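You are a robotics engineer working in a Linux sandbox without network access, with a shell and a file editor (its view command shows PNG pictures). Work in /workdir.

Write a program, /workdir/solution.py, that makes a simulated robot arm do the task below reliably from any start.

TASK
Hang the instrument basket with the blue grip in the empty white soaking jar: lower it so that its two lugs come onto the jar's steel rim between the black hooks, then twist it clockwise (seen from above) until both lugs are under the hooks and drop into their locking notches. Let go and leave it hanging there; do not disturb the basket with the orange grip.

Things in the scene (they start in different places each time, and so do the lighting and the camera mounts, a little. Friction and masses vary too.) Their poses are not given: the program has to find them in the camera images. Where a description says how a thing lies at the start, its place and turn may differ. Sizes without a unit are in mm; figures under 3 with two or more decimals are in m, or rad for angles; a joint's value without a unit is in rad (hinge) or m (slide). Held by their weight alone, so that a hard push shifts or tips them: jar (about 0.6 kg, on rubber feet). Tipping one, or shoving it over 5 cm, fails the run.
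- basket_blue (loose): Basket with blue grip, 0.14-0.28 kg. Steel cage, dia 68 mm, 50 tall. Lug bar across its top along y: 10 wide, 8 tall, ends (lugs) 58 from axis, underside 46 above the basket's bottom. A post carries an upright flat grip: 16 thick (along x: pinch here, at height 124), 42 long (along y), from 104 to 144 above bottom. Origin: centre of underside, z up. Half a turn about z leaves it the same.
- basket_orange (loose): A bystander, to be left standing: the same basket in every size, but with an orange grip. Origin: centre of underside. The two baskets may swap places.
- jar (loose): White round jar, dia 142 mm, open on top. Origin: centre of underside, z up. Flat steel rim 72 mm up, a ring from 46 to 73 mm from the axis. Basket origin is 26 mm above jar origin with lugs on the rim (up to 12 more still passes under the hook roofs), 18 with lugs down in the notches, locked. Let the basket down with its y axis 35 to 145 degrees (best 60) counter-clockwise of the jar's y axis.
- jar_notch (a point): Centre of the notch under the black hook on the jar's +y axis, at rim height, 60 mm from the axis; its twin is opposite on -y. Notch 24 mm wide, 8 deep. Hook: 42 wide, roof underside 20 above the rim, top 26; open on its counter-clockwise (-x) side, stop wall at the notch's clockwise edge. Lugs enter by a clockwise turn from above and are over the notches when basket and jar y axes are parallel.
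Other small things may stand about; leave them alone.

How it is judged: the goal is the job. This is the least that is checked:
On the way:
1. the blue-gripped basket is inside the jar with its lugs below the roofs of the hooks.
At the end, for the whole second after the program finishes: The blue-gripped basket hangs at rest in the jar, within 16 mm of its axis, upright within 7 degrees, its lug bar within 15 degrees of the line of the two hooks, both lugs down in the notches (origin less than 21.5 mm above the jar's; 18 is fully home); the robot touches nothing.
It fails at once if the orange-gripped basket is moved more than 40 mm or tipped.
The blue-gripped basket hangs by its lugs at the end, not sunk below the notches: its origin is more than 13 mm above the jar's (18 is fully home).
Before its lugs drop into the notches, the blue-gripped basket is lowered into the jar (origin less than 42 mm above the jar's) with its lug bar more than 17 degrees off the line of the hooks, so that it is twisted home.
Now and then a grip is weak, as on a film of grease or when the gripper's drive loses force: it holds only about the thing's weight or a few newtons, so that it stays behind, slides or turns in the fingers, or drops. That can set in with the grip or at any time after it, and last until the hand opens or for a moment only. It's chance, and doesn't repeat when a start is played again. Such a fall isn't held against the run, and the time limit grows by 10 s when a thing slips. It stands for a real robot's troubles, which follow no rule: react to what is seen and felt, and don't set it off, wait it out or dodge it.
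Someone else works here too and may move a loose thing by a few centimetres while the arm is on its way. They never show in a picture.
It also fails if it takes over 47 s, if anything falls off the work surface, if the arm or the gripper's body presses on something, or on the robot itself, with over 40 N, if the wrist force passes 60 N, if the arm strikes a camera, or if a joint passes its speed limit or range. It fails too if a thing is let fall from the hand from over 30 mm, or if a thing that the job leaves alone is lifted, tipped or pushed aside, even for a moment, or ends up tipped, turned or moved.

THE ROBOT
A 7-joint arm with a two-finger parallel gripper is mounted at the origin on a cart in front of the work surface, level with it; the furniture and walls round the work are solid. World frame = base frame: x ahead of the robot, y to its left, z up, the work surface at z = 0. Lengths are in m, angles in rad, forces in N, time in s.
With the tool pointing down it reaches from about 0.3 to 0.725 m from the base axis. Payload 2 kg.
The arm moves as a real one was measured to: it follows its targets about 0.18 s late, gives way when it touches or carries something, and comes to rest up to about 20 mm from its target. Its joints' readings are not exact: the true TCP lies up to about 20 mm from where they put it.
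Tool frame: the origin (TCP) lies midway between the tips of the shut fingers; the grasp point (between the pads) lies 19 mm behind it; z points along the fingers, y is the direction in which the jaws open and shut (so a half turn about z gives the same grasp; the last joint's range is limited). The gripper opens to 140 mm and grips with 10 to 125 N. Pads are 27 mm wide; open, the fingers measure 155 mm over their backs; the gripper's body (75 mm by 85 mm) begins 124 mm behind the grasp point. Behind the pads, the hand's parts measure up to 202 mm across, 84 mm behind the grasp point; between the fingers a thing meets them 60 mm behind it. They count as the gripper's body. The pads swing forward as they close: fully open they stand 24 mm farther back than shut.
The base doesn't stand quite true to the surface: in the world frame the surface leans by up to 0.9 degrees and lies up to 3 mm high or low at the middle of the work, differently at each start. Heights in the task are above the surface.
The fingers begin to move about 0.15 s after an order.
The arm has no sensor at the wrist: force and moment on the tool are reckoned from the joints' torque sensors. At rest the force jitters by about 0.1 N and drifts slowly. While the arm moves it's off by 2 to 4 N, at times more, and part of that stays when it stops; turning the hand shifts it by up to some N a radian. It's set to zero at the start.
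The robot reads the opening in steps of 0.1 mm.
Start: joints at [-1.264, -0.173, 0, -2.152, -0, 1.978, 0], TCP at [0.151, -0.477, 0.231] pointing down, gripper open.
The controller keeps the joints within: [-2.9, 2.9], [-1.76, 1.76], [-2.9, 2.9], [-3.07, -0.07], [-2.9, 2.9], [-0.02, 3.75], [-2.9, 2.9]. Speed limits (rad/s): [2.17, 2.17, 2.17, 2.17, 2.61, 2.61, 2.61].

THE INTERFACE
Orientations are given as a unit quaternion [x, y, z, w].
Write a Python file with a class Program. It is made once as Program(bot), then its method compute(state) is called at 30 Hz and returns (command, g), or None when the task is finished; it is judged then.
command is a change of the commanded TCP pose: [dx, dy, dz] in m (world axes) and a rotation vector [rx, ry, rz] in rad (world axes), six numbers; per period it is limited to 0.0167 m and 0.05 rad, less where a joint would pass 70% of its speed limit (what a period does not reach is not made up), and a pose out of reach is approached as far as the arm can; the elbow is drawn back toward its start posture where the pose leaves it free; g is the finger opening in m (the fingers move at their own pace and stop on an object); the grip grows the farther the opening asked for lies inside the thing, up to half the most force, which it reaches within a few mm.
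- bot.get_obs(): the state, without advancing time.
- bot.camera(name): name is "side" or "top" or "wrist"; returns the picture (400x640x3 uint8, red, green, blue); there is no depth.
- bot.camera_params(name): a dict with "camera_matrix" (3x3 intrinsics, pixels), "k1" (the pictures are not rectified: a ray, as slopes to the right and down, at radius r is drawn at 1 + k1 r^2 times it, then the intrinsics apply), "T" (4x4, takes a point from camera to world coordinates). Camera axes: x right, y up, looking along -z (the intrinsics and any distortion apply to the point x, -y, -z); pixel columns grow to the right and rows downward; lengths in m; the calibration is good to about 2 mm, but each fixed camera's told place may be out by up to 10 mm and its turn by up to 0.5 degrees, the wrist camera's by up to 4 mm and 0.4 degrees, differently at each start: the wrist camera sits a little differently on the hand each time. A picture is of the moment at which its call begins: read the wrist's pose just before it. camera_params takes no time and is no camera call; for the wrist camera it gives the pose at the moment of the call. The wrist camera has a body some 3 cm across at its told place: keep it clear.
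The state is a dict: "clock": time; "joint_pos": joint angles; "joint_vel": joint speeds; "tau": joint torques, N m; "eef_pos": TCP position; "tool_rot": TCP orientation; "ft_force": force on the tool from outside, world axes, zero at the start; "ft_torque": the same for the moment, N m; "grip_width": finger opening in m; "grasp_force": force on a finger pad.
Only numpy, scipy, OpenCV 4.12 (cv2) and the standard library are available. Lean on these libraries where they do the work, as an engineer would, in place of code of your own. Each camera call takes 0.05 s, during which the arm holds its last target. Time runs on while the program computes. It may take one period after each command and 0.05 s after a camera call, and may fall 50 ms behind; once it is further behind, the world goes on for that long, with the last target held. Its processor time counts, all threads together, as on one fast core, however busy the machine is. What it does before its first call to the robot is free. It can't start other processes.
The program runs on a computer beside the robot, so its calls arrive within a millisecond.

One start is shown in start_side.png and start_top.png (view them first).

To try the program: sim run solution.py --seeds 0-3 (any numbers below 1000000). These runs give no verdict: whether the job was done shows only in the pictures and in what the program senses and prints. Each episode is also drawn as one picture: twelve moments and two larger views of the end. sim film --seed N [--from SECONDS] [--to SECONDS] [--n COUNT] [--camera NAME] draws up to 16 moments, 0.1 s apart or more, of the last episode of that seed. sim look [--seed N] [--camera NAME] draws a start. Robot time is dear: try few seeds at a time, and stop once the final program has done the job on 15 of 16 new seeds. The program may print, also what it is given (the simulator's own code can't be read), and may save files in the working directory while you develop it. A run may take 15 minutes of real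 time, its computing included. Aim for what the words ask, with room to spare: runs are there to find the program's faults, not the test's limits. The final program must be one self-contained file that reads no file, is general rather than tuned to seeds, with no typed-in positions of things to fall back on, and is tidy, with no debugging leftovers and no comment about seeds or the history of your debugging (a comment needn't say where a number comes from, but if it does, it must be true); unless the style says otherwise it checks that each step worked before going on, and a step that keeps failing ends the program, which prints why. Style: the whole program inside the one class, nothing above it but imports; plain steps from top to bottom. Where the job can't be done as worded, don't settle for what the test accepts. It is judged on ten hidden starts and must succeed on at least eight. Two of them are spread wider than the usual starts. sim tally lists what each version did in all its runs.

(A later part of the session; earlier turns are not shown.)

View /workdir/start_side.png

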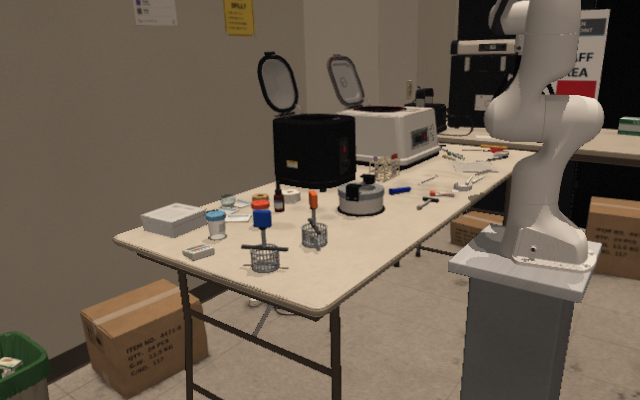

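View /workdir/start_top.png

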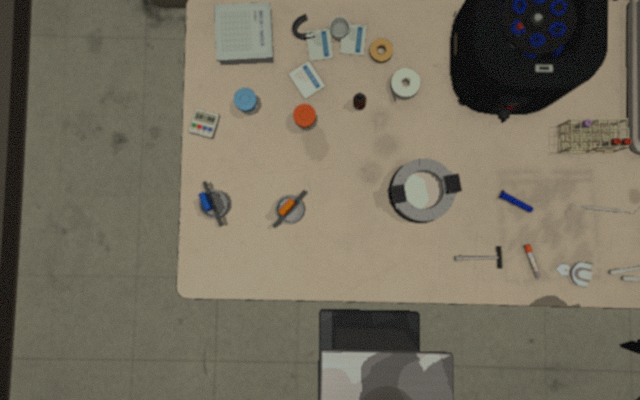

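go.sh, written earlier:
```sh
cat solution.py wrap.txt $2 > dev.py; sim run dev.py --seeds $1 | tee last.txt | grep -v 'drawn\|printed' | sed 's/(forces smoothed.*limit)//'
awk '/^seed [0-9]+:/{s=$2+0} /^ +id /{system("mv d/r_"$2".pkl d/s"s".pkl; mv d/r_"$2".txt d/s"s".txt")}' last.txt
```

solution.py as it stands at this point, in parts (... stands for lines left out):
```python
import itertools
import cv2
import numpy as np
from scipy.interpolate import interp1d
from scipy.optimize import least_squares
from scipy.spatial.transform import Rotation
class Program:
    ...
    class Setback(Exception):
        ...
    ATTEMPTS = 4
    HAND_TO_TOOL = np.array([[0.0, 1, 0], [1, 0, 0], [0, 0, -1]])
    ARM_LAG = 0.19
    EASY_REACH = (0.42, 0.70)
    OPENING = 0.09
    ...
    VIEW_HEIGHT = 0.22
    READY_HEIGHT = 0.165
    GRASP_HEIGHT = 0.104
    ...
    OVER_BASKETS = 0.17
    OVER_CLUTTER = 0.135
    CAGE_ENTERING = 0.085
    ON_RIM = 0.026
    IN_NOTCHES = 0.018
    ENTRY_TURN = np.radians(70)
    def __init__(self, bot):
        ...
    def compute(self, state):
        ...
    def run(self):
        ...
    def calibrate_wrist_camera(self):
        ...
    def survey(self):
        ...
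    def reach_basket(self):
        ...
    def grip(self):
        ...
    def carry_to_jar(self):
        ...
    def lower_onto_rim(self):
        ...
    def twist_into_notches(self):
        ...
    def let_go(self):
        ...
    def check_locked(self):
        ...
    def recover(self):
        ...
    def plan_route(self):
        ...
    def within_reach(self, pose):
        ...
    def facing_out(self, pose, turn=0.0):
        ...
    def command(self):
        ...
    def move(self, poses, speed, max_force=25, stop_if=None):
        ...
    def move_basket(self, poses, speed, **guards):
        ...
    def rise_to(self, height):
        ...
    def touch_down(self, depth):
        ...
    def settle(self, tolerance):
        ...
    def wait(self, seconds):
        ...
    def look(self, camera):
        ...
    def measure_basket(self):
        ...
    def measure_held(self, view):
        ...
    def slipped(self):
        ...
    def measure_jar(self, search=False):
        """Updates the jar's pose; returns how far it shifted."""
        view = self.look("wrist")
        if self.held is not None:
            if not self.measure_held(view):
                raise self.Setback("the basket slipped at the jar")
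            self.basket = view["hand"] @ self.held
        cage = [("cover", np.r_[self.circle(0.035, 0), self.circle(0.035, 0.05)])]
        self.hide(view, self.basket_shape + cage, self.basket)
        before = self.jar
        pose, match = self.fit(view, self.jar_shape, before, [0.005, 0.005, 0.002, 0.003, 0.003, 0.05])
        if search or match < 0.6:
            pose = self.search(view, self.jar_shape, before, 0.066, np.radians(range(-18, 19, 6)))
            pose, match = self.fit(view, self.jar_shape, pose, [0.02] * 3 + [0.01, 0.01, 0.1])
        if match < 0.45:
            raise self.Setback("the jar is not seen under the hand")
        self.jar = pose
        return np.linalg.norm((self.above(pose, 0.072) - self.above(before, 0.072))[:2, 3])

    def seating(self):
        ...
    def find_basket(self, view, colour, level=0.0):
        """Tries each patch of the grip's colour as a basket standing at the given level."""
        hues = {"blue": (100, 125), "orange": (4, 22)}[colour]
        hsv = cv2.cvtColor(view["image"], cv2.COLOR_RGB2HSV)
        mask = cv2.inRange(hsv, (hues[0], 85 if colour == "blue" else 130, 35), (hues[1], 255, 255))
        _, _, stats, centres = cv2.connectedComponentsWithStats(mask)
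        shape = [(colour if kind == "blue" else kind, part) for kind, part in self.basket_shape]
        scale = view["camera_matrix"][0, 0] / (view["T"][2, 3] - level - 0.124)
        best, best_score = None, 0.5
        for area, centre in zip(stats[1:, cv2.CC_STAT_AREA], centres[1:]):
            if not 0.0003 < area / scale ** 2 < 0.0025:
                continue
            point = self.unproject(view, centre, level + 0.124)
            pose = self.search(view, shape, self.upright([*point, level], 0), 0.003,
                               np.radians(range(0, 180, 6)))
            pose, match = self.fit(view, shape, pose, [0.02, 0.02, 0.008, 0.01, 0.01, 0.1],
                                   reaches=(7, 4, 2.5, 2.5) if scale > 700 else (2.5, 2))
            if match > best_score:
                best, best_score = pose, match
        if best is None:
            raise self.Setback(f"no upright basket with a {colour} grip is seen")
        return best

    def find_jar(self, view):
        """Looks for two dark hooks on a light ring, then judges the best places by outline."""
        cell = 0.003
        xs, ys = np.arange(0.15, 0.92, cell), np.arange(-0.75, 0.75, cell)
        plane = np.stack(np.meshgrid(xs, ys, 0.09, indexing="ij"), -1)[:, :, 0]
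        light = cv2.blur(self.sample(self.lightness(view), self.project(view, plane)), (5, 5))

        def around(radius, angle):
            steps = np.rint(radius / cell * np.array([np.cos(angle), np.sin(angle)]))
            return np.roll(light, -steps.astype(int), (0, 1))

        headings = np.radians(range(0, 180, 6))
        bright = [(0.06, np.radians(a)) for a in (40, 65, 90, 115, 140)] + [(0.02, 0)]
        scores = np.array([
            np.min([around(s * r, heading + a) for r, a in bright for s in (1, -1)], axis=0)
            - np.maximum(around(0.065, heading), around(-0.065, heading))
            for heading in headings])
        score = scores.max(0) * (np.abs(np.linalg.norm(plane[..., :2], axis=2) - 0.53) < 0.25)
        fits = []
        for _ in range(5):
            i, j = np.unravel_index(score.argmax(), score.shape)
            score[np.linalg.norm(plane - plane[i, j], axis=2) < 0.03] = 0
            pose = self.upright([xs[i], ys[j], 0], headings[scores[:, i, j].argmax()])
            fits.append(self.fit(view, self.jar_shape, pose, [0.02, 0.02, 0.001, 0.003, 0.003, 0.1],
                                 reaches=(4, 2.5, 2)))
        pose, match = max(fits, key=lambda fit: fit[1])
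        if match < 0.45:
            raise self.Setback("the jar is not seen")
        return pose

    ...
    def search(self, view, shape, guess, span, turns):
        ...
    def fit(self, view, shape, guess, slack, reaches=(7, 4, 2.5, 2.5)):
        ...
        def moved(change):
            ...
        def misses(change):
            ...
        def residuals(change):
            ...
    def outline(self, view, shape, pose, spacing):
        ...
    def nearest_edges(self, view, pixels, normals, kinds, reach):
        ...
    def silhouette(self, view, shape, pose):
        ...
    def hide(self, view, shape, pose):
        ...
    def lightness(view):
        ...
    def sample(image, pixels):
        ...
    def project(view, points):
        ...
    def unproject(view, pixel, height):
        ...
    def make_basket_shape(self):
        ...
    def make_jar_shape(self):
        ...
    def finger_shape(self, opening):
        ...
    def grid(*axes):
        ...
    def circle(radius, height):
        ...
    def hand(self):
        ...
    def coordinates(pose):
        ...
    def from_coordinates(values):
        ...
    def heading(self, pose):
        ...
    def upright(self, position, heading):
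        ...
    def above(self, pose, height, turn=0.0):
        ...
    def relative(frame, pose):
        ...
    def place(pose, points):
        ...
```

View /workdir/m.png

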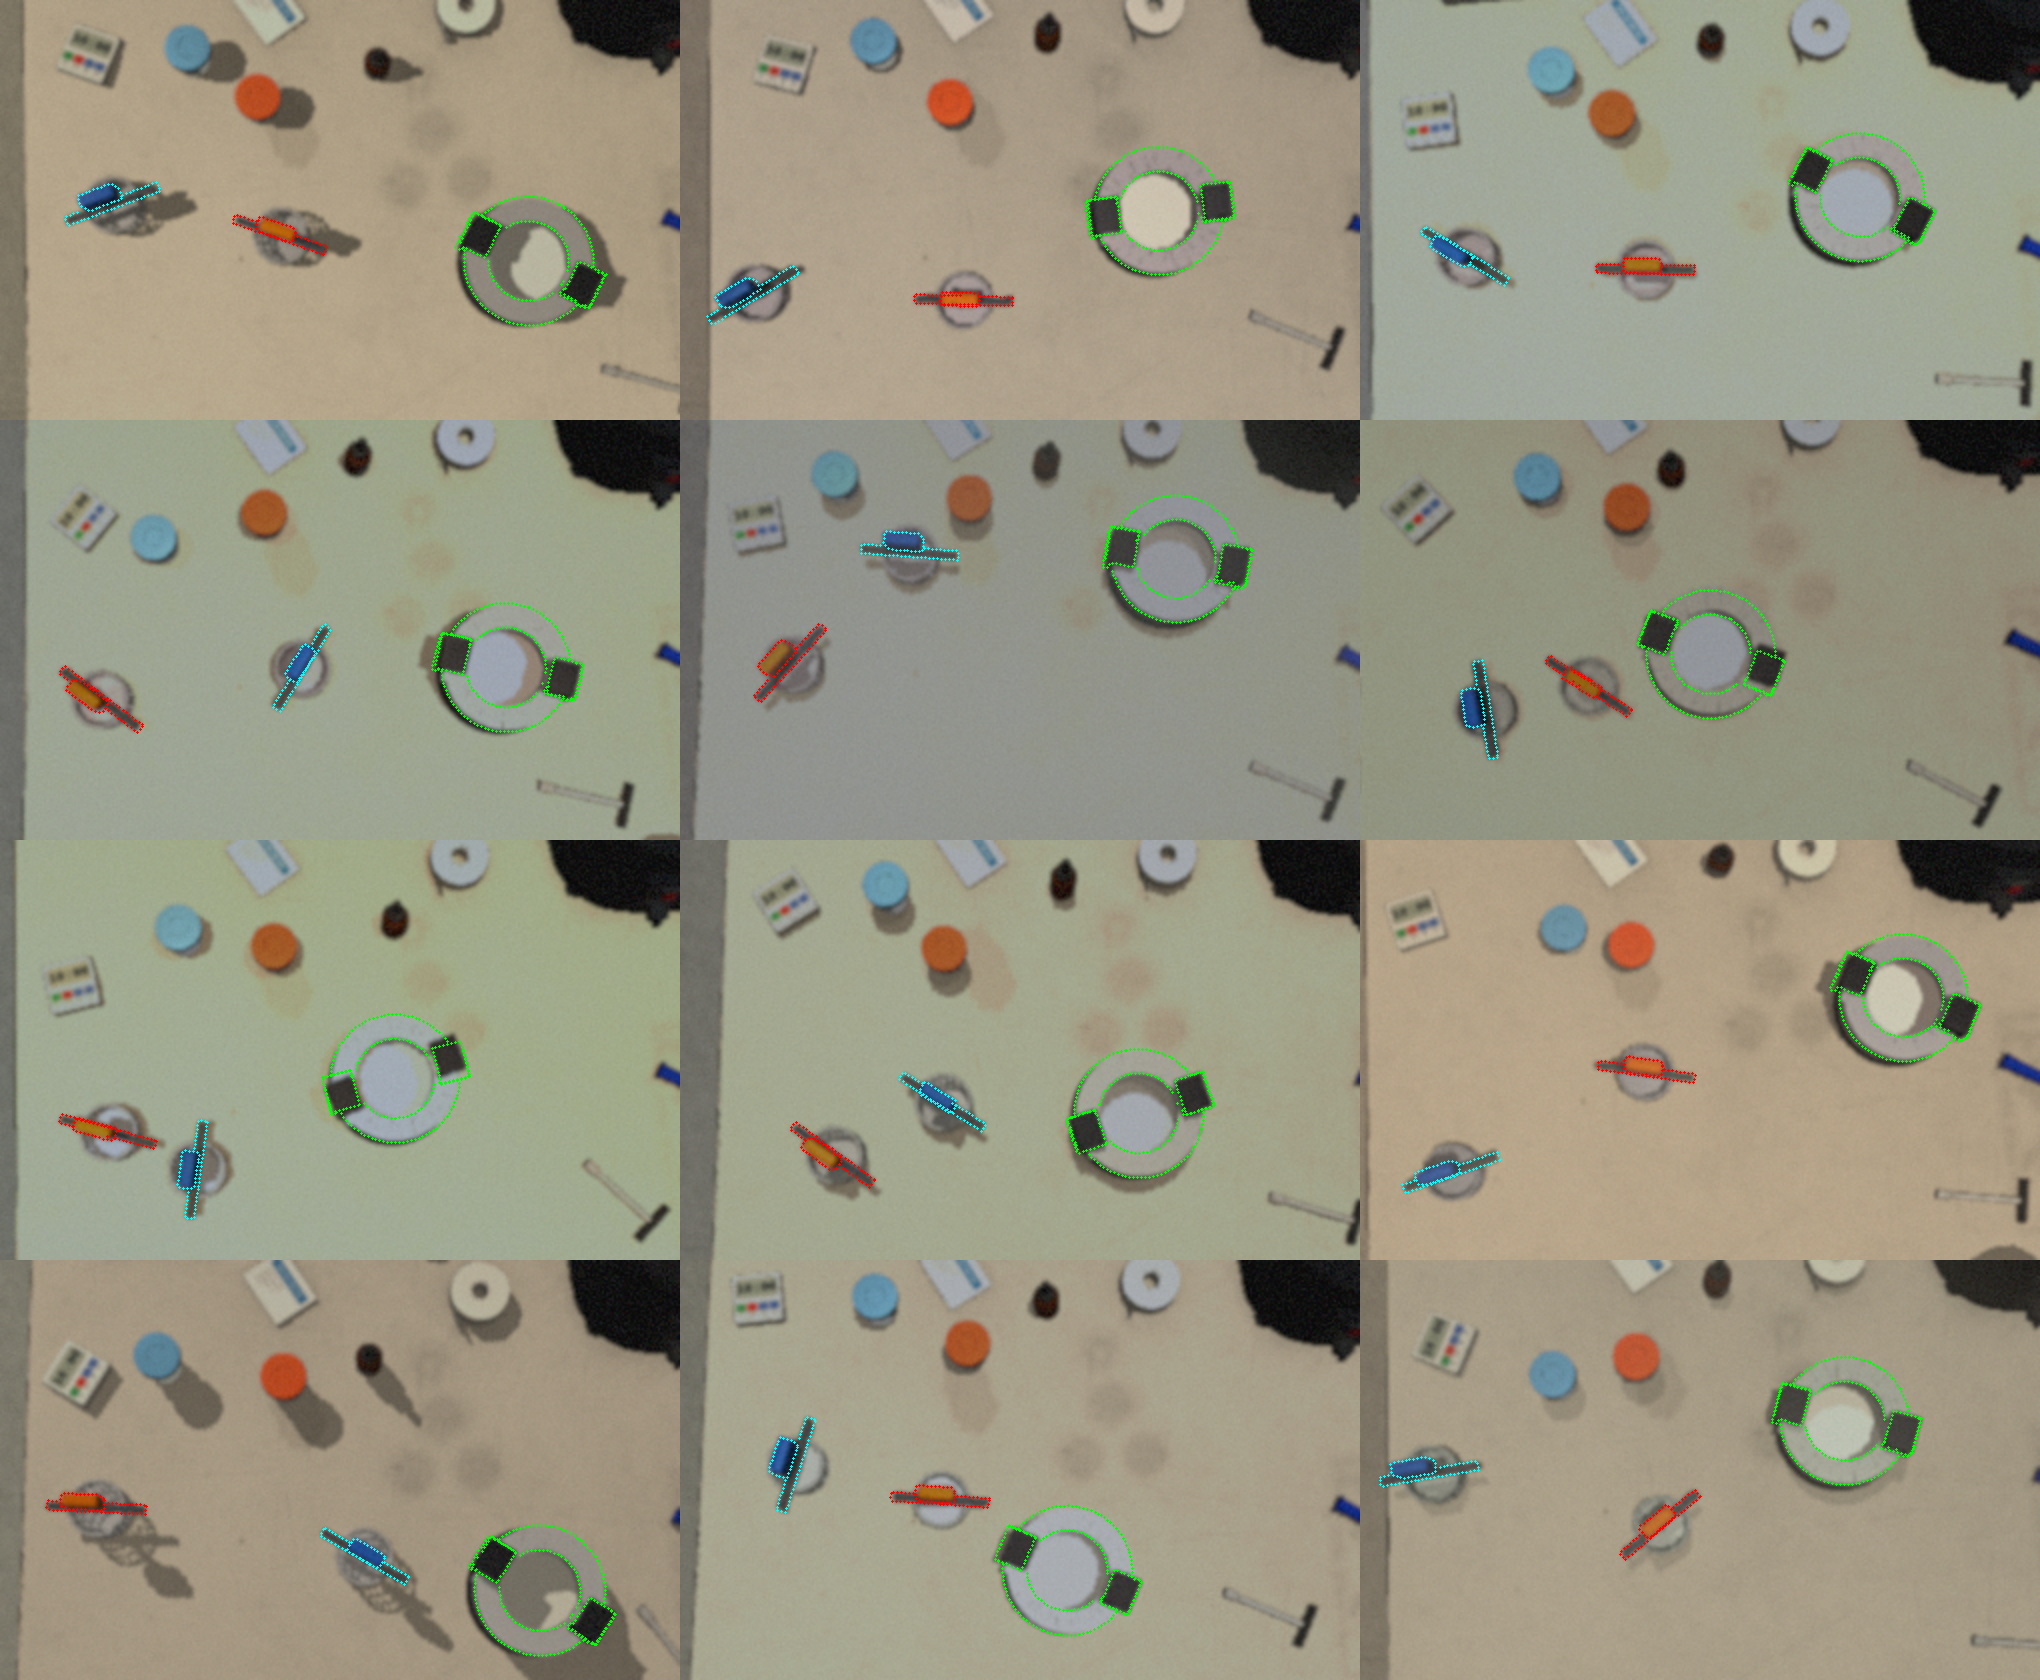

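```bash
cd /workdir; python3 - <<'E'
s=open('solution.py').read()
s=s.replace("""            if not 0.0003 < area / scale ** 2 < 0.0025:
                continue
            point = self.unproject(view, centre, level + 0.124)
""","""            if not 0.0003 < area / scale ** 2 < 0.0025:
                continue
            point = self.unproject(view, centre, level + 0.124)
            if np.linalg.norm(point) > 0.8:
                continue
""").replace("for _ in range(5):\n            i, j","for _ in range(10):\n            i, j").replace("""        if match < 0.45:
            raise self.Setback("the jar is not seen")""","""        if match < 0.35:
            raise self.Setback("the jar is not seen")""")
open('solution.py','w').write(s)
E
bash go.sh 2-4; cat d/s2.txt
```

```text
seed 2: ran (26.57 s, 0.41 s of it while the program computed)
  peaks : {'wrist_N': 5.6, 'joint_speed': 0.42}; upsets: ['basket_blue was moved 19 mm at 5.4 s']
    Done: the basket hangs in the notches.
    id 217281 seat 2.3 17.6 0.9 t 25.1
seed 3: ran (26.46 s, 0.44 s of it while the program computed)
  peaks : {'wrist_N': 5.21, 'joint_speed': 0.42}; upsets: ['basket_blue was moved 25 mm at 3.8 s']
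    Done: the basket hangs in the notches.
    id 193402 seat 3.2 16.6 -1.0 t 25.0
seed 4: ran (24.95 s, 0.43 s of it while the program computed)
  peaks : {'wrist_N': 5.77, 'joint_speed': 0.42}
    Done: the basket hangs in the notches.
    id 507884 seat 0.8 20.9 0.8 t 23.4
3 run
0.00   fit 0 dark 0.68 153.3 -479.6 227.5 -72.4 0.3 0.1 | rel -1.3 3.8 -1.1 90.0 -0.0 0.0 w 139.9 gf 0
0.05   fit 1 jar 0.16 160.4 -508.6 0.1 -222.6 -0.0 0.0 | rel  w 139.9 gf 0
0.05   fit 1 jar 0.85 494.8 -91.2 -0.7 61.5 0.0 0.0 | rel  w 139.9 gf 0
0.05   fit 1 jar 0.20 162.6 -539.8 -0.0 -232.4 0.0 -0.0 | rel  w 139.9 gf 0
0.05   fit 1 jar 0.17 497.9 -207.1 -0.0 125.2 0.0 -0.0 | rel  w 139.9 gf 0
0.05   fit 1 jar 0.15 494.5 -231.6 -0.0 107.3 -0.0 0.0 | rel  w 139.9 gf 0
0.05   fit 1 jar 0.15 710.0 121.2 -0.0 110.3 0.0 -0.0 | rel  w 139.9 gf 0
0.05   fit 1 jar 0.12 662.2 402.1 0.1 1.2 0.0 0.0 | rel  w 139.9 gf 0
0.05   fit 1 jar 0.13 549.2 274.7 -0.0 71.8 -0.0 0.0 | rel  w 139.9 gf 0
0.05   fit 1 jar 0.10 411.0 -227.6 -0.0 36.3 0.0 -0.0 | rel  w 139.9 gf 0
0.05   fit 1 jar 0.07 502.0 59.3 0.0 82.2 -0.0 -0.0 | rel  w 139.9 gf 0
0.05   fit 1 blue 0.79 581.4 405.1 -3.0 109.2 0.2 -0.5 | rel  w 139.9 gf 0
0.05   fit 1 blue 0.24 524.3 -278.9 -0.5 71.7 0.1 -0.2 | rel  w 139.9 gf 0
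0.05   fit 1 orange 0.23 683.3 223.8 1.1 73.2 -0.1 0.0 | rel  w 139.9 gf 0
0.05   fit 1 orange 0.83 536.3 201.9 -3.1 68.9 0.0 -0.2 | rel  w 139.9 gf 0
0.05 > reach_basket
4.87   fit 2 blue 0.67 586.5 402.0 -0.7 107.7 0.5 -1.6 | rel -4.5 -6.7 -91.5 -271.1 -0.7 -1.0 w 90.0 gf 0
4.87   fit 2 blue 0.89 589.2 394.0 2.7 107.8 -0.3 -1.8 | rel -4.4 -13.4 -88.0 -271.0 -1.5 -1.0 w 90.0 gf 0
5.65   fit 3 blue 0.17 595.1 395.8 3.1 106.1 -0.3 -1.9 | rel 3.4 1.4 -39.4 87.3 0.5 -1.2 w 90.0 gf 0
5.65   fit 3 blue 0.95 605.0 385.3 6.4 108.1 -0.1 -1.8 | rel 9.6 -12.1 -36.5 89.3 0.7 -1.2 w 90.0 gf 0
6.43   fit 4 blue 0.94 605.1 385.3 5.9 108.0 -0.2 -1.8 | rel 1.6 3.9 -42.7 90.4 0.2 -0.2 w 90.0 gf 0
6.68   fit 5 blue 0.93 605.1 385.0 6.5 108.2 -0.2 -1.8 | rel 1.8 0.1 -42.6 90.2 0.2 -0.1 w 90.0 gf 0
6.93   fit 6 blue 0.89 605.1 384.7 6.8 108.2 -0.3 -1.7 | rel 2.0 0.3 -40.4 90.1 0.2 -0.2 w 90.0 gf 0
7.18   fit 7 blue 0.90 604.7 386.0 5.7 107.8 0.0 -1.8 | rel -1.2 0.7 -23.3 89.7 0.4 -0.3 w 90.0 gf 0
7.43   fit 8 blue 0.90 604.3 386.6 4.8 107.8 -0.1 -2.0 | rel -2.3 1.2 3.4 89.7 0.2 -0.5 w 90.0 gf 0
7.68   fit 9 blue 0.92 604.0 386.8 5.3 107.8 -0.2 -2.0 | rel -1.8 1.7 20.8 89.8 0.1 -0.5 w 90.0 gf 0
8.77   fit 10 blue 0.91 604.0 386.8 5.4 107.7 -0.3 -2.1 | rel -1.9 -0.1 20.2 -270.0 0.0 -0.1 w 90.0 gf 0
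8.77 < reach_basket 602.0 388.0 109.2 107.7 -0.3 -2.0
8.77 > grip
9.52   fit 11 blue 0.94 603.1 386.2 3.7 108.0 -0.8 -2.0 | rel -0.3 1.0 18.0 90.3 -0.4 0.2 w 14.5 gf 61
9.52 < grip 600.0 386.9 109.7 107.8 -0.3 -2.0
9.52 > carry_to_jar
9.77   fit 12 blue 0.91 603.2 385.8 2.8 108.0 -1.2 -2.0 | rel -0.2 1.5 17.0 90.2 -0.9 0.3 w 14.5 gf 61
10.02   fit 13 blue 0.97 604.0 387.1 5.8 108.1 -0.8 -2.3 | rel -0.4 1.5 17.1 90.4 -0.7 0.1 w 14.4 gf 61
10.27   fit 14 blue 0.95 607.6 390.0 31.0 107.8 0.1 -3.1 | rel -0.3 1.4 17.3 90.2 -0.6 0.1 w 14.4 gf 61
10.52   fit 15 blue 0.98 603.6 387.5 68.8 107.7 0.1 -2.9 | rel -0.4 1.4 17.2 90.3 -0.7 0.1 w 14.4 gf 61
10.77   fit 16 blue 0.97 600.4 384.4 103.1 107.6 -0.0 -2.0 | rel -0.2 1.5 16.9 90.3 -0.7 0.2 w 14.4 gf 61
11.02   fit 17 blue 0.97 596.8 381.6 132.6 107.7 -0.0 -1.2 | rel -0.2 1.5 16.9 90.3 -0.7 0.3 w 14.4 gf 61
11.30   fit 18 blue 0.98 597.1 382.0 146.5 107.6 0.0 -1.0 | rel -0.2 1.7 16.6 90.3 -0.7 0.2 w 14.4 gf 61
11.55   fit 19 blue 0.97 602.4 379.0 140.1 107.0 0.0 -0.7 | rel -0.3 1.6 16.7 90.3 -0.6 0.2 w 14.4 gf 61
11.80   fit 20 blue 0.98 611.7 364.8 137.4 104.2 -0.0 -0.5 | rel -0.3 1.6 16.8 90.3 -0.7 0.2 w 14.4 gf 61
12.05   fit 21 blue 0.98 625.0 344.1 138.8 98.4 -0.0 -0.5 | rel -0.2 1.7 16.5 90.3 -0.9 0.3 w 14.4 gf 61
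12.30   fit 22 blue 0.99 638.9 319.0 139.6 90.4 0.4 -0.5 | rel -0.2 1.5 17.1 90.3 -0.4 0.2 w 14.4 gf 61
12.55   fit 23 blue 0.94 653.8 287.8 140.8 80.4 0.4 -0.5 | rel 0.2 1.1 17.9 90.0 -0.3 0.3 w 14.4 gf 61
12.80   fit 24 blue 0.98 668.4 252.7 140.6 69.3 -0.0 -0.6 | rel -0.0 1.5 17.0 90.1 -0.7 0.2 w 14.4 gf 61
13.05   fit 25 blue 0.99 678.7 213.9 139.4 57.3 -0.5 -0.4 | rel -0.3 1.8 16.4 90.3 -0.8 0.2 w 14.4 gf 61
13.30   fit 26 blue 0.99 674.8 169.9 139.8 44.1 -1.0 0.6 | rel -0.2 1.7 16.3 90.2 -0.9 0.2 w 14.4 gf 61
13.55   fit 27 blue 0.94 667.9 127.1 141.9 30.4 -1.3 0.7 | rel -0.3 1.7 16.4 90.0 -0.9 -0.0 w 14.4 gf 61
13.80   fit 28 blue 0.97 654.4 87.7 142.5 16.7 -0.9 1.0 | rel -0.3 1.7 16.5 90.0 -0.9 -0.0 w 14.4 gf 61
14.05   fit 29 blue 0.85 634.6 52.4 143.1 3.7 -0.2 1.2 | rel -0.3 1.6 16.7 90.1 -0.8 -0.0 w 14.4 gf 61
14.30   fit 30 blue 0.91 609.6 16.1 142.2 -8.8 -0.0 1.7 | rel -0.2 2.0 15.3 90.0 -1.1 0.0 w 14.4 gf 61
14.55   fit 31 blue 0.92 582.1 -16.2 142.4 -19.8 0.1 1.9 | rel -0.2 2.1 15.1 90.1 -1.1 0.0 w 14.4 gf 61
14.80   fit 32 blue 0.80 554.2 -43.4 143.0 -29.3 0.2 2.0 | rel -0.4 1.9 15.5 90.2 -1.0 -0.1 w 14.4 gf 61
15.05   fit 33 blue 0.80 529.1 -65.0 143.4 -37.0 0.4 2.1 | rel -0.4 1.8 15.8 90.1 -1.0 -0.1 w 14.4 gf 61
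15.30   fit 34 blue 0.93 507.0 -81.4 141.5 -42.4 0.5 2.0 | rel -0.5 1.8 15.9 90.2 -1.0 -0.2 w 14.4 gf 61
15.55   fit 35 blue 0.93 491.5 -88.7 140.1 -45.8 0.6 1.7 | rel -0.5 1.7 16.0 90.2 -0.9 -0.2 w 14.4 gf 61
15.90 < carry_to_jar 488.8 -89.7 247.4 -48.3 -0.1 0.4
15.90 > lower_onto_rim
15.90   fit 36 blue 0.92 488.0 -89.6 139.4 -48.1 0.5 1.1 | rel -0.4 1.8 15.9 90.2 -1.0 -0.1 w 14.4 gf 61
15.90   fit 36 jar 0.17 496.3 -95.2 -5.8 -119.4 0.0 0.0 | rel -3.7 9.9 -253.2 18.9 0.1 0.4 w 14.4 gf 61
15.90   fit 36 jar 0.87 497.1 -106.1 -3.2 -119.1 0.6 -1.0 | rel 3.0 18.6 -250.6 19.2 0.4 1.5 w 14.4 gf 61
16.79   fit 37 blue 0.90 492.0 -110.9 111.3 -50.5 0.1 -0.7 | rel -0.3 1.8 15.8 90.2 -1.0 -0.0 w 14.4 gf 61
16.79   fit 37 jar 0.86 497.2 -105.2 -3.5 -118.9 0.6 -1.0 | rel -6.5 -4.1 -223.0 21.7 -1.1 0.5 w 14.4 gf 61
17.54   fit 38 blue 0.94 495.0 -107.2 80.9 -48.8 -0.1 -0.9 | rel -0.4 1.8 15.7 90.2 -1.0 -0.1 w 14.4 gf 61
17.54   fit 38 jar 0.92 497.0 -104.2 -3.0 -118.8 0.7 -1.0 | rel -2.7 -3.7 -192.1 20.2 -1.5 0.5 w 14.4 gf 61
18.56   fit 39 blue 0.91 494.8 -104.9 32.9 -48.8 0.4 -0.7 | rel -0.6 1.8 15.7 90.2 -1.0 -0.2 w 14.4 gf 61
18.56   fit 39 jar 0.88 496.6 -103.0 -2.4 -118.6 0.8 -1.1 | rel -2.2 -1.3 -143.6 20.4 -1.1 0.3 w 14.4 gf 61
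18.56 > touch_down
19.94 < touch_down 493.3 -105.1 129.4 -49.0 -0.1 -1.7
19.94   fit 40 blue 0.90 496.4 -104.9 22.4 -48.7 0.4 -1.1 | rel -0.5 1.3 16.9 90.3 -0.8 -0.1 w 14.5 gf 62
19.94   fit 40 jar 0.88 496.3 -102.5 -2.6 -118.6 0.9 -1.0 | rel -1.1 -2.8 -132.1 20.4 -1.2 0.1 w 14.5 gf 62
19.94 seat 2.0 25.1 69.9
19.94 < lower_onto_rim 493.3 -105.1 129.4 -49.0 -0.1 -1.7
19.94 > twist_into_notches
20.96   fit 41 blue 0.92 496.5 -102.7 23.2 -83.1 0.5 -1.6 | rel 0.3 1.1 17.9 89.4 -0.6 -0.1 w 14.4 gf 61
20.96   fit 41 jar 0.93 496.6 -102.9 -1.7 -118.6 0.7 -1.1 | rel 1.2 -0.1 -130.9 53.8 -0.8 -0.5 w 14.4 gf 61
22.34   fit 42 blue 0.81 495.0 -103.9 17.0 -118.1 0.6 -1.3 | rel -0.3 1.0 18.9 90.1 -0.5 0.0 w 14.4 gf 61
22.34   fit 42 jar 0.92 496.9 -103.6 -1.8 -118.8 0.4 -1.2 | rel -1.5 -1.1 -123.9 -270.6 -0.3 0.1 w 14.4 gf 61
22.59   fit 43 blue 0.77 496.8 -103.9 17.1 -118.5 0.3 -1.1 | rel -0.3 0.9 19.2 90.4 -0.2 0.0 w 14.4 gf 61
22.59   fit 43 jar 0.94 497.0 -103.8 -1.8 -119.0 0.2 -1.4 | rel -0.2 0.3 -123.7 89.8 -0.2 0.3 w 14.4 gf 61
22.59 > touch_down
23.44 < touch_down 495.4 -102.9 120.9 -119.3 0.1 -1.0
23.44 < twist_into_notches 495.4 -102.9 120.9 -119.3 0.1 -1.0
23.44 > let_go
25.07 < let_go 500.7 -104.5 202.6 -119.3 -0.0 -2.3
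25.07   fit 44 blue 0.82 499.0 -105.6 15.8 -118.3 0.1 -1.7 | rel 6.3 4.9 -62.6 91.0 0.2 -0.6 w 90.0 gf 0
25.12   fit 45 jar 0.92 497.4 -106.6 -1.8 -119.2 -0.1 -1.4 | rel 7.9 7.0 -205.2 90.1 0.5 -0.7 w 90.0 gf 0
25.12 seat 2.3 17.6 0.9
```

```bash
cd /workdir; cp $(grep 'seed 2 drawn' last.txt | awk '{print $NF}') m.png; cat > lg.py <<'E'
import pickle,sys,numpy as np
np.set_printoptions(precision=1,suppress=True,linewidth=200)
log=pickle.load(open(f'd/s{sys.argv[1]}.pkl','rb'))[0]
for st,aim,tr in log[::int(sys.argv[4])]:
  if float(sys.argv[2])<st['clock']<float(sys.argv[3]): print('%.2f'%st['clock'],aim[:3]*1e3,'%.0f'%np.degrees(aim[3]),st['eef_pos']*1e3,tr[:3]*1e3,st['ft_force'],'%.2f %.1f %.0f'%(st['ft_torque'][2],st['grip_width']*1e3,st['grasp_force']))
E
python3 lg.py 2 18 24.2 2; bash go.sh 5-10
```

View /workdir/m.png

```text
18.02 [ 492.8 -105.6  166.1] -49 [ 493.3 -106.1  181.3] [6.4 2.6 3.2] [ 0.9 -1.4 -1.6] 0.13 14.4 61
18.09 [ 492.8 -105.4  160.6] -49 [ 493.5 -105.8  177.8] [6.2 2.7 2.6] [ 0.3 -0.5 -0.6] 0.04 14.4 61
18.16 [ 492.9 -105.3  155.6] -49 [ 493.6 -105.6  173. ] [6.1 2.7 1.8] [ 1.1 -0.3 -0.9] 0.07 14.4 61
18.23 [ 492.9 -105.2  151.3] -49 [ 493.5 -105.3  167.2] [6.  2.7 0.9] [ 1.1  0.5 -0.2] 0.02 14.4 61
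18.29 [ 493.  -105.1  148. ] -49 [ 493.3 -105.1  160.8] [5.8 2.6 0.1] [ 0.8  0.5 -1.1] 0.01 14.4 61
18.36 [ 493.  -105.   145.9] -49 [ 493.  -104.9  154.5] [ 5.8  2.6 -0.5] [-0.1  1.2 -1.5] -0.08 14.4 61
18.43 [ 493.  -105.   145.2] -49 [ 492.6 -104.8  148.7] [ 5.8  2.5 -0.7] [-0.6  0.4 -2. ] -0.04 14.4 61
18.49 [ 493.  -105.   145.2] -49 [ 492.3 -104.8  144.2] [ 5.9  2.5 -0.5] [-0.5  0.2 -2.7] -0.03 14.4 61
18.56 [ 493.  -105.   145.2] -49 [ 492.  -104.8  141.1] [ 6.   2.4 -0. ] [-0.4  0.4 -3.3] -0.03 14.4 61
18.68 [ 493. -105.  144.] -49 [ 492.  -104.9  139.4] [ 6.2  2.4 -0. ] [-0.   0.  -2.9] -0.00 14.4 61
18.74 [ 493.  -105.   142.8] -49 [ 492.1 -105.   139.5] [ 6.4  2.4 -0. ] [-0.2  0.4 -2.9] -0.03 14.4 61
18.81 [ 493.  -105.   141.6] -49 [ 492.4 -105.1  139.6] [ 6.5  2.4 -0. ] [-0.3  0.6 -2.7] -0.05 14.4 61
18.88 [ 493.  -105.   140.4] -49 [ 492.7 -105.1  139.6] [ 6.6  2.4 -0. ] [-0.2  0.8 -2.6] -0.06 14.4 61
18.94 [ 493.  -105.   139.2] -49 [ 493.  -105.1  139.5] [ 6.7  2.4 -0. ] [-0.3  1.  -2.5] -0.07 14.4 61
19.01 [ 493. -105.  138.] -49 [ 493.2 -105.   139.1] [ 6.6  2.4 -0. ] [-0.8  1.1 -2.6] -0.10 14.4 61
19.07 [ 493.  -105.   136.8] -49 [ 493.3 -104.9  138.2] [ 6.6  2.4 -0. ] [-0.6  0.7 -3. ] -0.07 14.4 61
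19.14 [ 493.  -105.   135.6] -49 [ 493.3 -104.9  137. ] [ 6.5  2.4 -0. ] [-0.6  1.  -2.9] -0.08 14.4 61
19.21 [ 493.  -105.   134.4] -49 [ 493.3 -104.8  135.7] [ 6.5  2.4 -0. ] [-0.5  1.3 -2.6] -0.09 14.4 61
19.27 [ 493.  -105.   133.2] -49 [ 493.2 -104.8  134.3] [ 6.4  2.4 -0. ] [-0.3  1.  -2.6] -0.07 14.4 61
19.34 [ 493. -105.  132.] -49 [ 493.2 -104.8  132.9] [ 6.4  2.4 -0. ] [ 0.3  0.8 -2.5] -0.03 14.4 61
19.41 [ 493.  -105.   130.8] -49 [ 493.1 -104.9  131.6] [ 6.4  2.3 -0. ] [ 0.3  0.4 -2.9] -0.00 14.4 61
19.48 [ 493.  -105.   129.6] -49 [ 493.1 -104.9  130.3] [ 6.3  2.3 -0. ] [ 0.8  0.8 -3.3] -0.01 14.4 61
19.54 [ 493.  -105.   128.4] -49 [ 493.2 -105.   129.5] [ 6.3  2.3 -0. ] [-0.3  0.7  2.1] 0.01 14.5 61
19.61 [ 493.  -105.   127.2] -49 [ 493.3 -105.   129.6] [ 6.3  2.3 -0. ] [-0.9  0.7  1.6] -0.00 14.4 61
19.68 [ 493. -105.  126.] -49 [ 493.3 -105.1  129.6] [ 6.2  2.3 -0. ] [-0.9  0.7  1.1] -0.02 14.4 61
19.74 [ 493.  -105.   124.8] -49 [ 493.3 -105.1  129.5] [ 6.2  2.3 -0. ] [-0.8  0.6  1.3] -0.00 14.4 61
19.81 [ 493.  -105.   123.6] -49 [ 493.3 -105.1  129.5] [ 6.1  2.3 -0. ] [-1.   0.7  2.3] 0.01 14.4 61
19.88 [ 493.  -105.   122.4] -49 [ 493.3 -105.1  129.5] [ 6.1  2.4 -0. ] [-1.2  0.6  3.1] 0.01 14.5 61
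19.94 [ 493.  -105.   121.2] -49 [ 493.3 -105.1  129.4] [ 6.   2.4 -0. ] [-1.2  0.8  3.8] 0.02 14.5 62
20.06 [ 493.  -105.   128.4] -49 [ 493.4 -105.2  129.3] [ 5.9  2.4 -0. ] [-1.6  0.7  4.7] 0.03 14.5 62
20.12 [ 493.  -104.9  128.4] -51 [ 493.4 -105.2  129.4] [ 5.9  2.5 -0. ] [-1.6  0.7  4.1] 0.03 14.5 62
20.19 [ 493.1 -104.8  128.4] -53 [ 493.4 -105.2  129.4] [ 5.8  2.5 -0. ] [-1.6  0.5  3.7] 0.04 14.5 62
20.26 [ 493.1 -104.7  128.4] -56 [ 493.4 -105.4  129.4] [ 5.7  2.5 -0. ] [-1.2  0.5  2.6] 0.04 14.5 62
20.32 [ 493.1 -104.6  128.4] -60 [ 493.3 -105.8  129.4] [ 5.7  2.6 -0. ] [-0.9 -0.2  1.4] 0.06 14.5 61
20.39 [ 493.2 -104.5  128.4] -64 [ 493.1 -106.3  129.4] [ 5.7  2.8 -0. ] [-0.6 -0.4 -0.2] 0.06 14.4 61
20.46 [ 493.3 -104.3  128.4] -68 [ 493.1 -106.5  129.4] [ 5.6  3.1 -0. ] [-0.1 -0.6 -0.2] 0.08 14.4 61
20.52 [ 493.3 -104.1  128.4] -72 [ 493.2 -106.1  129.4] [ 5.6  3.5 -0. ] [-0.2 -1.7 -0.7] 0.14 14.4 61
20.59 [ 493.4 -104.   128.4] -76 [ 493.3 -105.5  129.4] [ 5.6  3.7 -0. ] [-0.2 -0.9 -0.3] 0.08 14.4 61
20.66 [ 493.4 -103.9  128.4] -80 [ 493.5 -104.7  129.4] [ 5.6  3.9 -0. ] [ 0.  -0.8 -0. ] 0.09 14.4 61
20.73 [ 493.5 -103.7  128.4] -83 [ 493.6 -103.9  129.4] [ 5.6  4.  -0. ] [-0.6 -1.7 -0.1] 0.14 14.4 61
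20.79 [ 493.5 -103.7  128.4] -86 [ 493.7 -103.3  129.3] [ 5.5  3.9 -0. ] [-0.7 -1.1 -0.6] 0.10 14.4 61
20.86 [ 493.6 -103.6  128.4] -88 [ 493.8 -102.9  129.2] [ 5.5  3.8 -0. ] [-1.1 -2.1  0.1] 0.18 14.4 61
20.93 [ 493.6 -103.6  128.4] -89 [ 493.8 -102.8  129.2] [ 5.4  3.6 -0. ] [-1.5 -0.3  1.5] 0.05 14.4 61
21.04 [ 493.6 -103.5  128.4] -89 [ 493.8 -102.8  129.2] [ 5.4  3.5 -0. ] [-0.5  0.8  0.2] -0.04 14.4 61
21.11 [ 493.6 -103.6  128.4] -90 [ 493.8 -103.   129.2] [ 5.3  3.4 -0. ] [-0.1  1.1 -0.1] -0.05 14.4 61
21.18 [ 493.7 -103.6  128.4] -92 [ 493.7 -103.1  129.2] [ 5.3  3.3 -0. ] [-1.   0.4  0.2] 0.03 14.4 61
21.24 [ 493.9 -103.6  128.4] -96 [ 493.7 -103.3  129.1] [ 5.3  3.2 -0. ] [-1.2  0.2 -0. ] 0.04 14.4 61
21.31 [ 494.  -103.7  128.4] -99 [ 493.6 -103.5  129.1] [ 5.3  3.1 -0. ] [-0.1  0.5 -0.8] 0.01 14.4 61
21.38 [ 494.2 -103.7  128.4] -103 [ 493.6 -103.6  129.1] [ 5.3  3.1 -0. ] [ 0.4 -0.5 -0.3] 0.08 14.4 61
21.44 [ 494.4 -103.8  128.4] -108 [ 493.6 -103.6  129.1] [ 5.3  3.1 -0. ] [ 0.2 -0.7 -0.1] 0.09 14.4 61
21.51 [ 494.5 -103.8  128.4] -111 [ 493.6 -103.5  129. ] [ 5.4  3.1 -0. ] [-0.3 -1.1  1.1] 0.12 14.4 61
21.57 [ 494.6 -103.9  128.4] -114 [ 493.6 -103.4  129. ] [ 5.5  3.1 -0. ] [-0.4 -1.7  0.6] 0.15 14.4 61
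21.64 [ 494.7 -103.9  128.4] -117 [ 493.6 -103.2  128.9] [ 5.6  3.  -0. ] [-0.2 -2.5 -0.3] 0.19 14.4 61
21.71 [ 494.8 -103.9  128.4] -118 [ 493.3 -103.1  128.1] [ 5.8  2.9 -0. ] [-0.4 -1.3 -1.5] 0.09 14.4 61
21.77 [ 494.8 -103.9  128.4] -118 [ 492.6 -103.   126.4] [ 6.1  2.7 -0. ] [-0.4 -1.7 -2.2] 0.12 14.4 61
21.84 [ 494.8 -103.9  128.4] -118 [ 491.9 -103.   124.6] [ 6.5  2.6 -0. ] [ 0.2 -2.3 -3.2] 0.13 14.4 61
21.91 [ 494.8 -103.9  128.4] -118 [ 491.2 -103.1  123. ] [ 7.   2.4 -0. ] [ 0.2 -3.2 -3. ] 0.20 14.4 61
21.98 [ 494.8 -103.9  128.4] -118 [ 490.7 -103.3  121.9] [ 7.7  2.3 -0. ] [ 0.5 -3.5 -2.8] 0.21 14.4 61
22.04 [ 494.8 -103.9  128.4] -118 [ 490.4 -103.5  121.3] [ 8.5  2.2 -0. ] [ 0.3 -3.5 -3.3] 0.21 14.4 61
22.11 [ 494.8 -103.9  128.4] -118 [ 490.5 -103.8  121.2] [ 9.3  2.1 -0. ] [ 0.9 -3.  -2.8] 0.15 14.4 61
22.18 [ 494.8 -103.9  128.4] -118 [ 491.  -104.   121.5] [10.   2.1 -0. ] [ 0.4 -2.1 -2.5] 0.12 14.4 61
22.24 [ 494.8 -103.9  128.4] -118 [ 491.7 -104.1  121.7] [10.7  2.1 -0. ] [ 0.5 -1.8 -2.5] 0.08 14.4 61
22.31 [ 494.8 -103.9  128.4] -118 [ 492.4 -104.2  122. ] [11.2  2.2 -0. ] [ 0.1 -1.6 -2.6] 0.10 14.4 61
22.43 [ 494.5 -103.7  128.4] -119 [ 493.8 -104.2  122.1] [11.6  2.2 -0. ] [-0.  -2.6 -3. ] 0.17 14.4 61
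22.49 [ 494.2 -103.6  128.4] -119 [ 494.4 -104.2  122.1] [11.8  2.3 -0. ] [-0.4 -3.2 -2.9] 0.23 14.4 61
22.56 [ 494.2 -103.6  128.4] -119 [ 494.7 -104.   121.9] [11.8  2.3 -0. ] [-0.4 -3.4 -3.2] 0.23 14.4 61
22.68 [ 494.2 -103.6  127.8] -119 [ 494.9 -103.   121.7] [11.7  2.4 -0. ] [-0.7 -3.5 -3.5] 0.26 14.4 61
22.74 [ 494.2 -103.6  126.6] -119 [ 495.  -102.6  121.7] [11.6  2.2 -0. ] [-0.7 -3.5 -2.8] 0.26 14.4 61
22.81 [ 494.2 -103.6  125.4] -119 [ 495.  -102.5  121.6] [11.5  2.1 -0. ] [-0.6 -3.2 -2.7] 0.24 14.4 61
22.88 [ 494.2 -103.6  124.2] -119 [ 494.8 -102.4  121.3] [11.3  1.9 -0. ] [-0.5 -3.1 -2.7] 0.22 14.4 61
22.94 [ 494.2 -103.6  123. ] -119 [ 494.8 -102.5  121.1] [11.2  1.6 -0. ] [-0.5 -3.  -0.8] 0.23 14.4 61
23.01 [ 494.2 -103.6  121.8] -119 [ 494.8 -102.5  121.1] [11.1  1.4 -0. ] [-0.5 -3.  -0.6] 0.21 14.4 61
23.07 [ 494.2 -103.6  120.6] -119 [ 494.8 -102.5  121.1] [11.   1.3 -0. ] [-0.7 -3.   0.1] 0.23 14.4 61
23.14 [ 494.2 -103.6  119.4] -119 [ 494.8 -102.5  121.1] [10.9  1.1 -0. ] [-0.9 -3.   1. ] 0.25 14.4 61
23.21 [ 494.2 -103.6  118.2] -119 [ 494.8 -102.6  121. ] [10.8  0.9 -0. ] [-1.1 -2.9  1.5] 0.26 14.4 61
23.27 [ 494.2 -103.6  117. ] -119 [ 494.8 -102.6  121. ] [10.7  0.7 -0. ] [-1.4 -2.8  2.3] 0.27 14.4 61
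23.34 [ 494.2 -103.6  115.8] -119 [ 494.8 -102.6  121. ] [10.6  0.5 -0. ] [-1.7 -2.6  2.8] 0.26 14.5 61
23.41 [ 494.2 -103.6  114.6] -119 [ 495.1 -102.8  121. ] [10.4  0.3 -0. ] [-1.8 -2.7  3.3] 0.26 14.5 61
23.48 [ 494.2 -103.6  119.9] -119 [ 495.6 -103.   120.9] [10.2  0.2 -0. ] [-2.  -3.1  4.4] 0.30 14.5 61
23.54 [ 494.2 -103.6  119.9] -119 [ 495.8 -103.1  120.9] [10.   0.1 -0. ] [-2.  -2.9  4.5] 0.29 14.5 62
23.61 [ 494.2 -103.6  119.9] -119 [ 495.8 -103.1  121. ] [ 9.7  0.  -0. ] [-0.8 -3.2 -1.1] 0.26 16.7 9
23.68 [ 494.2 -103.6  119.9] -119 [ 495.6 -103.2  120.4] [ 9.4 -0.1 -0. ] [-1.1 -2.8  0.8] 0.24 32.6 0
23.74 [ 494.2 -103.6  119.9] -119 [ 495.4 -103.4  120. ] [ 9.2 -0.1 -0. ] [-1.2 -3.1  0.7] 0.25 49.3 0
23.81 [ 494.2 -103.6  119.9] -119 [ 495.2 -103.6  119.6] [ 9.  -0.2 -0. ] [-1.7 -3.4  1.2] 0.28 66.0 0
23.88 [ 494.2 -103.6  119.9] -119 [ 495.1 -103.8  119.5] [ 8.8 -0.1 -0. ] [-1.2 -3.4  1.9] 0.26 82.7 0
23.94 [ 494.2 -103.6  119.9] -119 [ 495.1 -103.8  119.5] [ 8.6 -0.1 -0. ] [-1.1 -3.1  1.8] 0.24 89.8 0
24.01 [ 494.2 -103.6  119.9] -119 [ 495.1 -103.8  119.5] [ 8.5 -0.1 -0. ] [-1.1 -2.9  1.8] 0.23 90.0 0
24.07 [ 494.2 -103.6  120.3] -119 [ 495.1 -103.8  119.5] [ 8.3 -0.   0. ] [-1.1 -3.   2. ] 0.24 90.0 0
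24.14 [ 494.2 -103.6  123.3] -119 [ 495.1 -103.8  119.5] [8.1 0.  0.1] [-1.  -2.9  1.9] 0.23 90.0 0
seed 5: ran (21.58 s, 0.43 s of it while the program computed)
  peaks : {'wrist_N': 6.44, 'joint_speed': 0.42}
    Done: the basket hangs in the notches.
    id 147501 seat 2.9 16.0 -0.1 t 20.1
seed 6: ran (24.19 s, 0.42 s of it while the program computed)
  peaks : {'wrist_N': 5.34, 'joint_speed': 0.41}
    Done: the basket hangs in the notches.
    id 354383 seat 0.9 18.7 2.6 t 22.7
seed 7: ran (23.94 s, 0.42 s of it while the program computed)
  peaks : {'wrist_N': 6.82, 'joint_speed': 0.42}
    Done: the basket hangs in the notches.
    id 263142 seat 4.5 19.2 0.4 t 22.4
seed 8: ran (23.33 s, 0.43 s of it while the program computed)
  peaks : {'wrist_N': 5.69, 'joint_speed': 0.43}; upsets: ['basket_blue was moved 16 mm at 4.4 s']
    Done: the basket hangs in the notches.
    id 204485 seat 4.5 17.5 0.3 t 21.8
seed 9: ran (22.79 s, 0.41 s of it while the program computed)
  peaks : {'wrist_N': 5.62, 'joint_speed': 0.44}; upsets: ['basket_blue was moved 22 mm at 4.3 s']
    Done: the basket hangs in the notches.
    id 286476 seat 3.0 20.2 -0.1 t 21.3
seed 10: ran (27.91 s, 0.36 s of it while the program computed)
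  peaks : {'wrist_N': 4.49, 'joint_speed': 0.42}
    Done: the basket hangs in the notches.
    id 416534 seat 3.6 18.1 0.2 t 26.4
6 run
```

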